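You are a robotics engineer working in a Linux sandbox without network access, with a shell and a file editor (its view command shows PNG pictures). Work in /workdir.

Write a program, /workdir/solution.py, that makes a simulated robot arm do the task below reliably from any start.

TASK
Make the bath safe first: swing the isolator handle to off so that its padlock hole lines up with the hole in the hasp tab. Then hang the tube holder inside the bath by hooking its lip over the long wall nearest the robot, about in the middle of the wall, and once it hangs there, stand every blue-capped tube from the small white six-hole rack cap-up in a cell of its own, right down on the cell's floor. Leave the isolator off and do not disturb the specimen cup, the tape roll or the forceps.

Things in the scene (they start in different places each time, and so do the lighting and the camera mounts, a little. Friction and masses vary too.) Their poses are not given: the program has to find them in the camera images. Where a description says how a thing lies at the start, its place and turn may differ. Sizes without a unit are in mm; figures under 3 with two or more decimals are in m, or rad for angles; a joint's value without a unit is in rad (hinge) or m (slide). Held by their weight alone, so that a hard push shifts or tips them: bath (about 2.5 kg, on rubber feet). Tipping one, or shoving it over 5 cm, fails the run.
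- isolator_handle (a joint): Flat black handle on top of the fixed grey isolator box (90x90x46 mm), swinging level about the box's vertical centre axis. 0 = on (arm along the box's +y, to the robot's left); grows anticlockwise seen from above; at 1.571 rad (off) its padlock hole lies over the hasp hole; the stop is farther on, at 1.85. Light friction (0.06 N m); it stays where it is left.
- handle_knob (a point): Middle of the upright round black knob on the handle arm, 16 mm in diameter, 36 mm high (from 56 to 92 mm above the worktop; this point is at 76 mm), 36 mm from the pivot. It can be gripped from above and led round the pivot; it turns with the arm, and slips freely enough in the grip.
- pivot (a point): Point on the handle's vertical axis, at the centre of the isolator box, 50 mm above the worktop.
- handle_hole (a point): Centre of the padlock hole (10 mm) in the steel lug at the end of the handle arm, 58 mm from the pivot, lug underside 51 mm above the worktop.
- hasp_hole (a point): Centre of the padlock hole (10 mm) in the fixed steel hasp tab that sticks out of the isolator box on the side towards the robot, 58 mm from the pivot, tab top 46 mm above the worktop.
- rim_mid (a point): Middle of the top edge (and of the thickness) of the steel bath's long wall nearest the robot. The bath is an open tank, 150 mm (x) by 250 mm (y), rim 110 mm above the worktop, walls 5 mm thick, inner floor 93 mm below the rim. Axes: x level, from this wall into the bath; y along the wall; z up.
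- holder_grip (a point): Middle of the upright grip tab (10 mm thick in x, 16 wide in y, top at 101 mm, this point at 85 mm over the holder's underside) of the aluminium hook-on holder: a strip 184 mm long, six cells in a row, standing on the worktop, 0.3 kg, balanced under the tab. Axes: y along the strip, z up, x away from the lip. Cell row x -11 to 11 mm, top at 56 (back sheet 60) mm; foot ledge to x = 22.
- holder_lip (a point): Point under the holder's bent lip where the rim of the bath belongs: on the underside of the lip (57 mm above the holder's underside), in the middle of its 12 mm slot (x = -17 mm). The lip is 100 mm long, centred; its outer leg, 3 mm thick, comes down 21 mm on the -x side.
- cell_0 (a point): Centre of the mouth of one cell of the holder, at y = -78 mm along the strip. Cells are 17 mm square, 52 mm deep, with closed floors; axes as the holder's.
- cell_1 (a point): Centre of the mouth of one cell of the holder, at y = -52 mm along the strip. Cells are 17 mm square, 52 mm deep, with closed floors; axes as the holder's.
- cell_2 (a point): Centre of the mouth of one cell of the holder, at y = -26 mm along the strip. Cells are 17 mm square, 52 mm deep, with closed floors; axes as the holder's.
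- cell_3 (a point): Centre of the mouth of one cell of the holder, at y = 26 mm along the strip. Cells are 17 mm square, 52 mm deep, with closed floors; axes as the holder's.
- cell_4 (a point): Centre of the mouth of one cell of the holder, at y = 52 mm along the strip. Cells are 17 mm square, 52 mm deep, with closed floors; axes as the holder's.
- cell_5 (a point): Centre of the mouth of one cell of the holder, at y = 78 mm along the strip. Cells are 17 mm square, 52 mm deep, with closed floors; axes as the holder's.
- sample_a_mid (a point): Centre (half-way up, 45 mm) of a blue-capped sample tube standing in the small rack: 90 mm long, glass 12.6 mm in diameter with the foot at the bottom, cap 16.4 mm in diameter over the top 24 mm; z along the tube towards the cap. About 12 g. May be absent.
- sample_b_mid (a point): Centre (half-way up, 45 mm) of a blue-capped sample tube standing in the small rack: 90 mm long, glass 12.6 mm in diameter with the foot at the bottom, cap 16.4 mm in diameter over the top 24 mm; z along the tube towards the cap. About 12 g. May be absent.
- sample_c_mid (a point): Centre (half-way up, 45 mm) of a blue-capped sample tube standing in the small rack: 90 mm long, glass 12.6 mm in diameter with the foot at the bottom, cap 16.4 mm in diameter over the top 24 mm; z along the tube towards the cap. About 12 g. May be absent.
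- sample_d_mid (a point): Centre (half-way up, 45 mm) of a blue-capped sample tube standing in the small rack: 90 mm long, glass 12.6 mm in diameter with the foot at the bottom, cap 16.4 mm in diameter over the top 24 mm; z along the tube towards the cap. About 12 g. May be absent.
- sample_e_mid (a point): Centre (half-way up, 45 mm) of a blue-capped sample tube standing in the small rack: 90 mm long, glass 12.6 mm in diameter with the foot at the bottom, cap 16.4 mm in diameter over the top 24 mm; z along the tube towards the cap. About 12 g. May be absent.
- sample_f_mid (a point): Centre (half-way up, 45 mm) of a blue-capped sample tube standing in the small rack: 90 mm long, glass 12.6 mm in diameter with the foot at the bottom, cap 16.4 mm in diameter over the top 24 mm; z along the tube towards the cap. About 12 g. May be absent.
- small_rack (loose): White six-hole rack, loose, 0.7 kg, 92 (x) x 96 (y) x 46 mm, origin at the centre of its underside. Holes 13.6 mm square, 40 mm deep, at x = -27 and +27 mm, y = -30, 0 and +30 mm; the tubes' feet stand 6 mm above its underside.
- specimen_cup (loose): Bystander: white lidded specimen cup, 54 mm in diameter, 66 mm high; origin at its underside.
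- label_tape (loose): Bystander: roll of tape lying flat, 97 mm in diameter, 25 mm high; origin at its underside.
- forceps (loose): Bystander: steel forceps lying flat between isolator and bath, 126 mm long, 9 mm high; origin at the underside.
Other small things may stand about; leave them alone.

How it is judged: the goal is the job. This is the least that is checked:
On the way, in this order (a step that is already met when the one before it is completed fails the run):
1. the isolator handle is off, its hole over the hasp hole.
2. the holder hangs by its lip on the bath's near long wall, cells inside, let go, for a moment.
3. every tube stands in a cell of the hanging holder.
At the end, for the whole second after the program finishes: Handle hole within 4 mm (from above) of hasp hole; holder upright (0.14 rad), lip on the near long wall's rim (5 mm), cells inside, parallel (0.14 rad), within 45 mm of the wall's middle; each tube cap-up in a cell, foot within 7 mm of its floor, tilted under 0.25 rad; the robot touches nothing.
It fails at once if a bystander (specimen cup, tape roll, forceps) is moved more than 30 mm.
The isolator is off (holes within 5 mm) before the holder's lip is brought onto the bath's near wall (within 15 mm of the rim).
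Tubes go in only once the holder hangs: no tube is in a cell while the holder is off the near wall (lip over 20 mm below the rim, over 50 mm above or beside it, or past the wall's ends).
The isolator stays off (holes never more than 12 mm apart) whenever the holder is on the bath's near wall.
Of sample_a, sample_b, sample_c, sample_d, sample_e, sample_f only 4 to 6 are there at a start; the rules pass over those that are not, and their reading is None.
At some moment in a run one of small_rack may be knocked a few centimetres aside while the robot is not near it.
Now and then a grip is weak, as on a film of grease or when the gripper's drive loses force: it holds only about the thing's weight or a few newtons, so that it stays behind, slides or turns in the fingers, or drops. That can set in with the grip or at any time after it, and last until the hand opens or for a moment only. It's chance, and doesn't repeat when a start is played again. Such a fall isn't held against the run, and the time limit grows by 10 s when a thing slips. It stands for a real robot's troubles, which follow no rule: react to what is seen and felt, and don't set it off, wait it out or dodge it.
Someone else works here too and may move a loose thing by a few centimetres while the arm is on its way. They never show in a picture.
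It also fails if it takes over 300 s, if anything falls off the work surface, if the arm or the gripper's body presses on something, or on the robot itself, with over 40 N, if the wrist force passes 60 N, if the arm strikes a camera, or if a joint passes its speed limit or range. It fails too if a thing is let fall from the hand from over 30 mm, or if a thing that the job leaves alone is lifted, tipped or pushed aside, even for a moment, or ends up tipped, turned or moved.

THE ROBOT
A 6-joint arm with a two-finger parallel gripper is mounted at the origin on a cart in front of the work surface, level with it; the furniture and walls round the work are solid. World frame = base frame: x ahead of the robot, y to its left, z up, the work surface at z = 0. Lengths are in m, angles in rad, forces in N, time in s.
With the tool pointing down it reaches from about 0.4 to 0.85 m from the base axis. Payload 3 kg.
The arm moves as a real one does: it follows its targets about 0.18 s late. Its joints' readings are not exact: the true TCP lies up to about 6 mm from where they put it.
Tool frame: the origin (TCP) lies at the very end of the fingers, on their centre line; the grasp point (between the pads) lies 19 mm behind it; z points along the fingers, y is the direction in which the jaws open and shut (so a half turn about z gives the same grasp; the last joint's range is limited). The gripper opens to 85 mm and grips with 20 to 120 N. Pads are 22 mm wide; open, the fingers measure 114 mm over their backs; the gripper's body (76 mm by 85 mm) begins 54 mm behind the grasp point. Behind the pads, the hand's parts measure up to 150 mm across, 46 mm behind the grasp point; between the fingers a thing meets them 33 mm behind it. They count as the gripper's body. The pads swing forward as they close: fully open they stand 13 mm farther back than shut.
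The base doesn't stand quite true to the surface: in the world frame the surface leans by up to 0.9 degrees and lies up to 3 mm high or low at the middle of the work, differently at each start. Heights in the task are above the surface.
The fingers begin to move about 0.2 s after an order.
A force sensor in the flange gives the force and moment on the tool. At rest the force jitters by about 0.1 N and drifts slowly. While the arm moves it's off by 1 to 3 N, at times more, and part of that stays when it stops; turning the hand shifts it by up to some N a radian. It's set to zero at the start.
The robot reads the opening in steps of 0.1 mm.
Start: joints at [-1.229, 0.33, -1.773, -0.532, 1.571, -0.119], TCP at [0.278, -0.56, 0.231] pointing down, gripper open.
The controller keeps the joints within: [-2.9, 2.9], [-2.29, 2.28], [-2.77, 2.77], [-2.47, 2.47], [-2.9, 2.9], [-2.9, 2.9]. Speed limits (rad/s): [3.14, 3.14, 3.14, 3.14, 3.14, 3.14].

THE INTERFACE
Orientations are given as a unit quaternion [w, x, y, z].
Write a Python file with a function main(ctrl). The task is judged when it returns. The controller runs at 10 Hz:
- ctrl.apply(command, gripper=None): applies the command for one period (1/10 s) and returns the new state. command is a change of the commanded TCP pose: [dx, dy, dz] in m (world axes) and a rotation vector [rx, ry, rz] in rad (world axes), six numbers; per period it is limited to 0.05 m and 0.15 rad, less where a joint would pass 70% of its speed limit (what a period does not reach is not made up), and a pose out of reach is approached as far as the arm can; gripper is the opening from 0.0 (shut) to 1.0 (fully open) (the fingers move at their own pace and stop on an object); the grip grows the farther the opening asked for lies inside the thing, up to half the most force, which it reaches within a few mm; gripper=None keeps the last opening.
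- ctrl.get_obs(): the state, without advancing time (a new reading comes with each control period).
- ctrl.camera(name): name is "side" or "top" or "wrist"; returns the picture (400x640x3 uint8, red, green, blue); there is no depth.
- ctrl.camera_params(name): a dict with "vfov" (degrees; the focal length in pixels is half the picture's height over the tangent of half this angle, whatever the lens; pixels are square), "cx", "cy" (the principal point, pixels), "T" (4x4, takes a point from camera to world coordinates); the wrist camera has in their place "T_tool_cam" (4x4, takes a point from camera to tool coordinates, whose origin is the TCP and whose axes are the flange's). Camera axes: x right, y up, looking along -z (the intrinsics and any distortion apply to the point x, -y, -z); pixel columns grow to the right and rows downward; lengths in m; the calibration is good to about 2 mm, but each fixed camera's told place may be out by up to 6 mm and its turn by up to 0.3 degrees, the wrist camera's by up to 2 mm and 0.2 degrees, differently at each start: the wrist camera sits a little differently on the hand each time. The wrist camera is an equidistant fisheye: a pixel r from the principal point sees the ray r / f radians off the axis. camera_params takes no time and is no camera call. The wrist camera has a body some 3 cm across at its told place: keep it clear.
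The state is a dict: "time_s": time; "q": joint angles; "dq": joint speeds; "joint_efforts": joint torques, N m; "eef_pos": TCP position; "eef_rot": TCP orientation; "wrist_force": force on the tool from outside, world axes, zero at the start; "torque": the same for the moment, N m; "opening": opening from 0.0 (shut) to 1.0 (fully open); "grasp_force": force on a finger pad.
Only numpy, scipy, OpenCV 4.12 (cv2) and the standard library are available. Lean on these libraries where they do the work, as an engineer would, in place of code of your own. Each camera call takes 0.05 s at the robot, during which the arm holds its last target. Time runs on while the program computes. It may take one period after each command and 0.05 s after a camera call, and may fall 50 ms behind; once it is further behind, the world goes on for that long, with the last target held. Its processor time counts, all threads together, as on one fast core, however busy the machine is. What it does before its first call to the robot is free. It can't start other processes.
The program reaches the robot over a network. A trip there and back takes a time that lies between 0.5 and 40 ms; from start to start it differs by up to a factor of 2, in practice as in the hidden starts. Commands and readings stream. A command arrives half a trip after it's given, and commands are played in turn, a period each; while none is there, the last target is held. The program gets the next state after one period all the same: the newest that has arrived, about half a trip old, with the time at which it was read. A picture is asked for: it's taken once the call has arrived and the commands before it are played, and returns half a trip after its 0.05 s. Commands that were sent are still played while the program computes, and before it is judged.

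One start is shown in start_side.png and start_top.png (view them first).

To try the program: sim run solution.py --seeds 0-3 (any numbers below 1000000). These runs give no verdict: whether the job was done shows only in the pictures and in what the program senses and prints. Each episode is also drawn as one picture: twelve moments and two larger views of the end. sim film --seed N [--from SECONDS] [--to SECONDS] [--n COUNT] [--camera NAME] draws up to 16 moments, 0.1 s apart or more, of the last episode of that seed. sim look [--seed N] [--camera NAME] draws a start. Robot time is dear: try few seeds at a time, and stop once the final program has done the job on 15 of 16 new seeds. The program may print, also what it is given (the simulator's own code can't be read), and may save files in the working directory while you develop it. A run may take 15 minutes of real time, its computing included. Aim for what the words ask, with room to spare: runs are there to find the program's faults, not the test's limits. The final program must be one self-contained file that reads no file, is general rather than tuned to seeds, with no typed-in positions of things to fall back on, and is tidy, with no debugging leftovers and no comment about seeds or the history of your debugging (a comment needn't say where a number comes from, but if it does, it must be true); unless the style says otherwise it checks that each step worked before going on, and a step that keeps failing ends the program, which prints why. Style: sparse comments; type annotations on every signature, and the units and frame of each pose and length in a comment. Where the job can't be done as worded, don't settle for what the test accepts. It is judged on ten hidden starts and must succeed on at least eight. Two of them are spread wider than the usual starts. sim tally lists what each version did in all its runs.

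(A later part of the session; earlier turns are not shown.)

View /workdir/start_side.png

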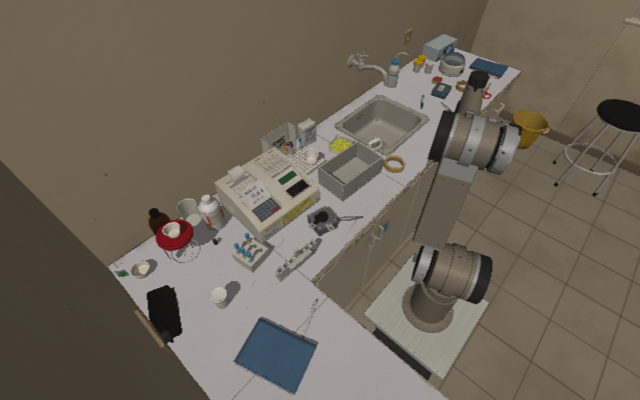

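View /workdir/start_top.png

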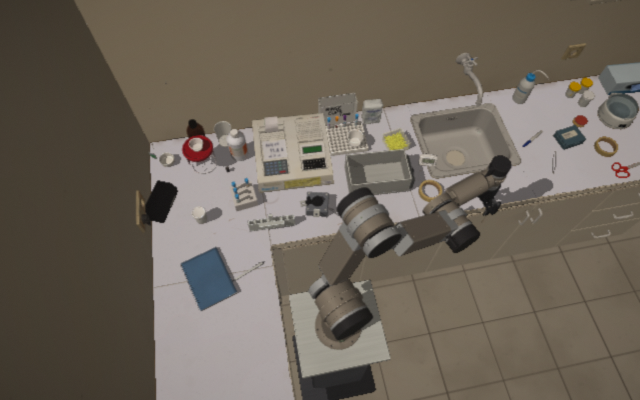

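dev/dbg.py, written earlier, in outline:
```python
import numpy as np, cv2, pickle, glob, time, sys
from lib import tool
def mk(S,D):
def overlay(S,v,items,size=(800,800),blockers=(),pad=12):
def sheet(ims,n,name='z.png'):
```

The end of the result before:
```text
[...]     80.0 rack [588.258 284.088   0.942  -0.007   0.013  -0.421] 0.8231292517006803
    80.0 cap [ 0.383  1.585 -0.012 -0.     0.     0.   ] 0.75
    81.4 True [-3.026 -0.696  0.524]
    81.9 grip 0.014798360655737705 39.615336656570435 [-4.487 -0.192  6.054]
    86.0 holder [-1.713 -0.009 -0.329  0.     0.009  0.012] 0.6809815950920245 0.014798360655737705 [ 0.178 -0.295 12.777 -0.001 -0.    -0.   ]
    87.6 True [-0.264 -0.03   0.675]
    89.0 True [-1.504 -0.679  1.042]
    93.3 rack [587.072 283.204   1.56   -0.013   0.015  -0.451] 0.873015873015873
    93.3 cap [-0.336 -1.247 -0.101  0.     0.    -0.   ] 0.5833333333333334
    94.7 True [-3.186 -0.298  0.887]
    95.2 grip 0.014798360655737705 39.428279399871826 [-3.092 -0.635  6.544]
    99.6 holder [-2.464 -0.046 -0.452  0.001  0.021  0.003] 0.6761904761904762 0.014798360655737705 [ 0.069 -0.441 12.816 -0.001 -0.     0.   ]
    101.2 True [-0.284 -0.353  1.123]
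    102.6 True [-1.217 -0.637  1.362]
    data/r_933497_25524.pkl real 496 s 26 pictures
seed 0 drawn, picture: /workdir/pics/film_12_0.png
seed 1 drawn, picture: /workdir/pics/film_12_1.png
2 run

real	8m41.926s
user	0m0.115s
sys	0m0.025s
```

View /workdir/pics/film_12_1.png

```bash
cd /workdir && cat > dev/v.py <<'E'
from dbg import *
D=pickle.load(open(glob.glob('data/r_*%s*'%sys.argv[1])[-1],'rb'))
idx=eval(sys.argv[2]);crop=eval(sys.argv[3]) if len(sys.argv)>3 else (0,0,640,400,1,3)
x,y,w,h,s,n=crop;ims=[]
for i in idx:
    if i>=len(D['out']): break
    o=D['out'][i];im=cv2.resize(o['im'][y:y+h,x:x+w,::-1],None,fx=s,fy=s,interpolation=cv2.INTER_CUBIC)
    cv2.putText(im,'%d t=%.1f'%(i,o['obs']['time_s']),(4,16),0,.6,(0,255,255),2);ims.append(im)
sheet(ims,n,sys.argv[4] if len(sys.argv)>4 else 'z.png')
E
python3 dev/v.py 933497 "range(7,22)" ; python3 dev/v.py 933497 "[18,20,22,24]" "(190,110,200,220,4,2)" z2.png
```

View /workdir/z.png

View /workdir/z2.png

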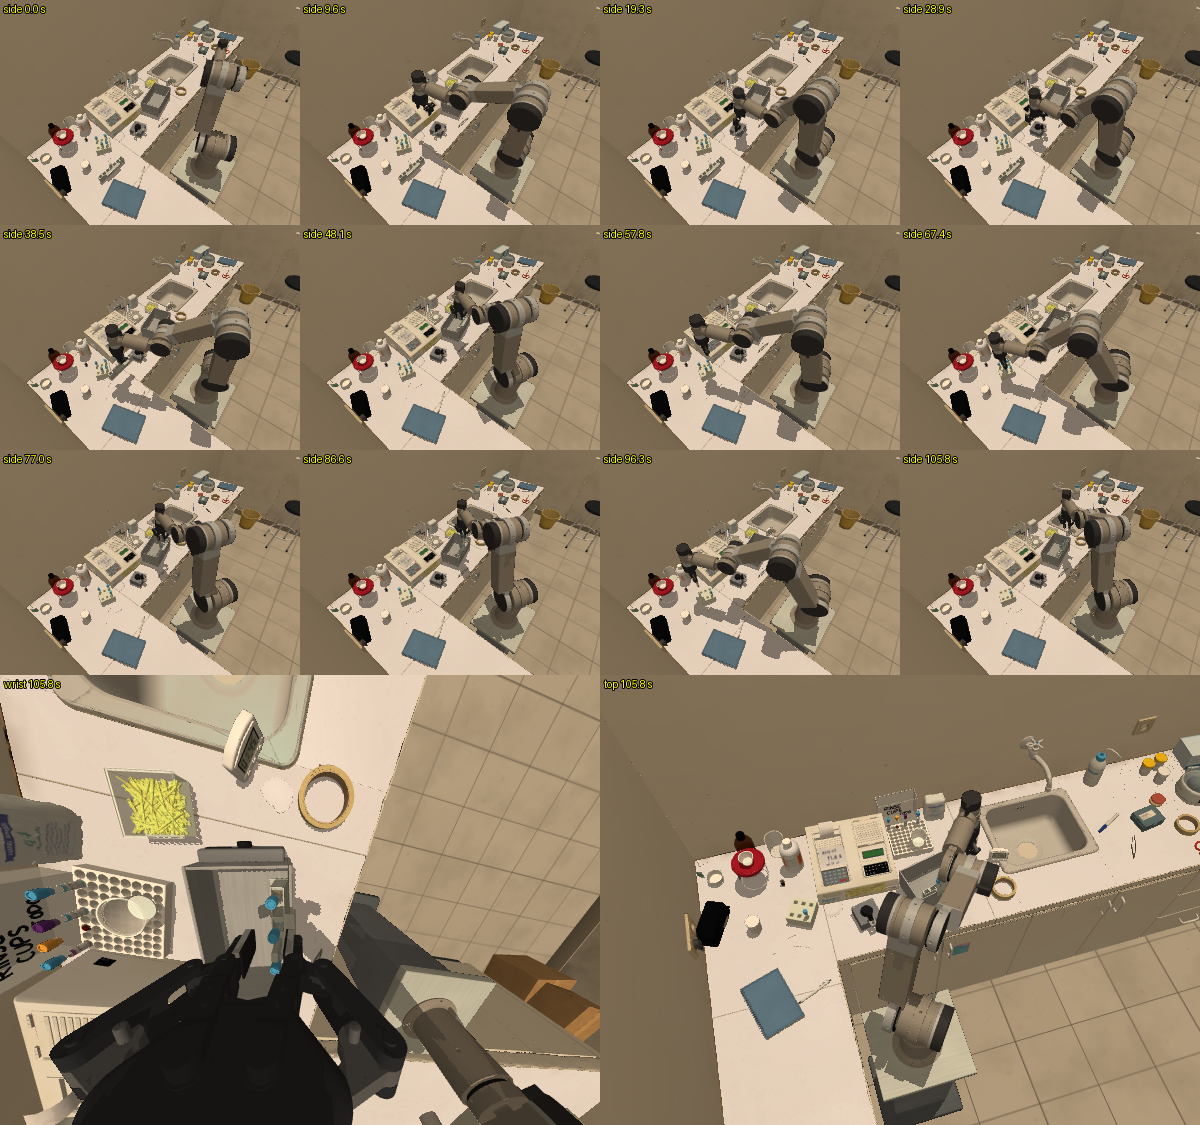

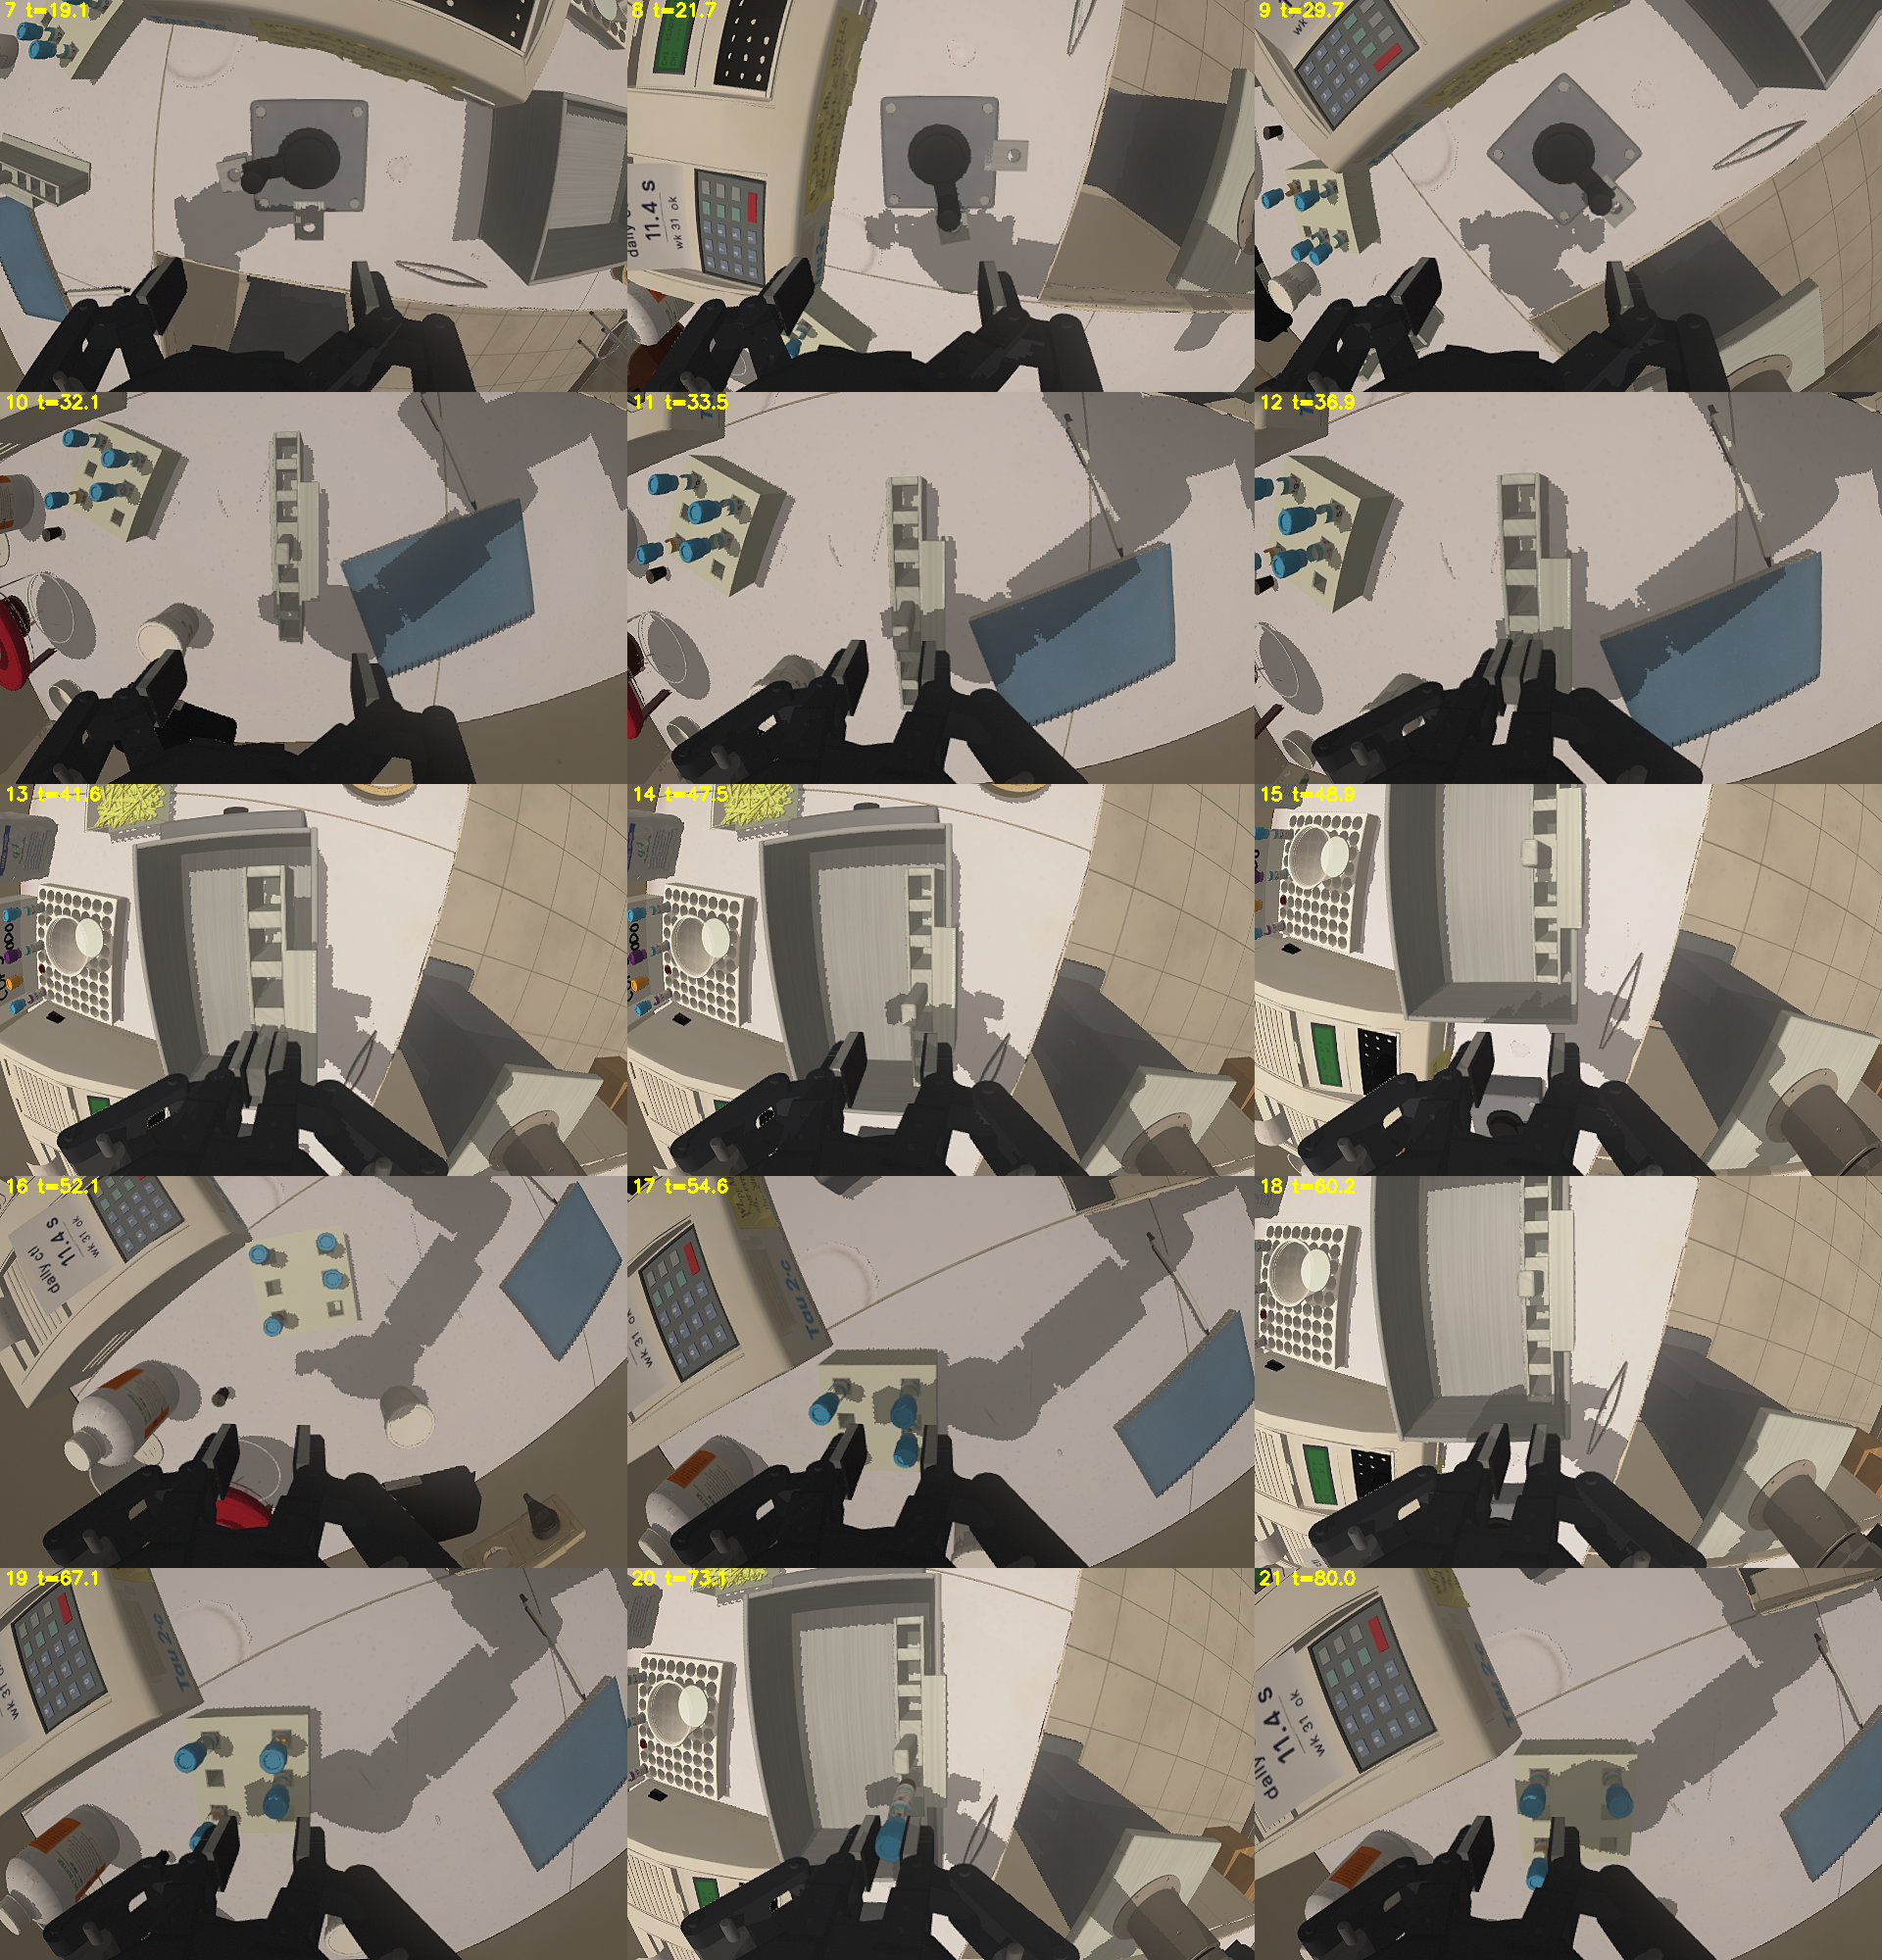

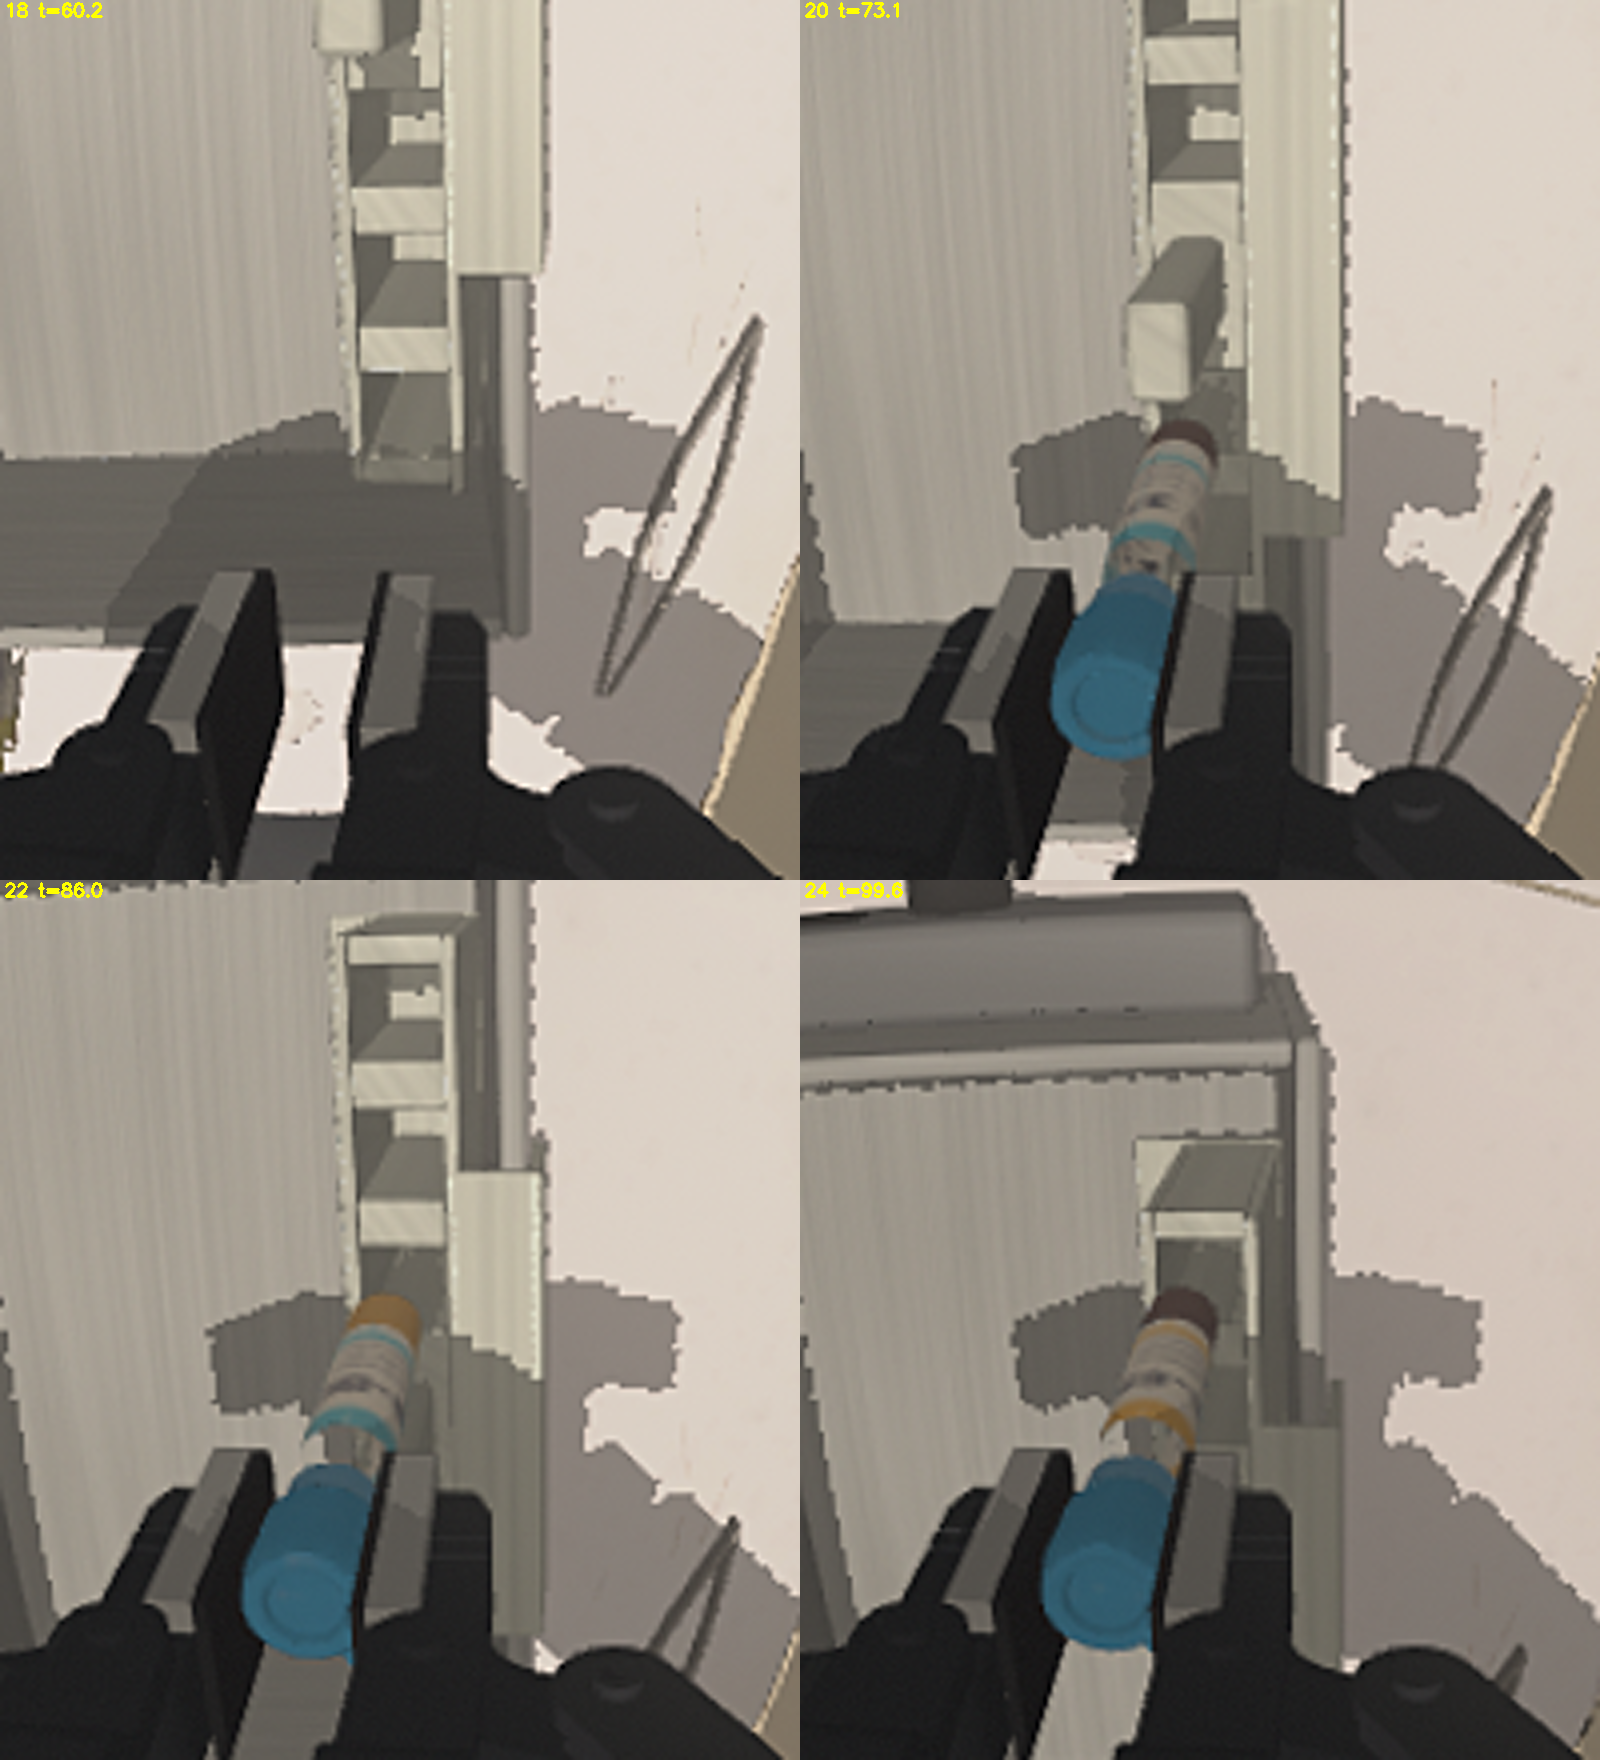

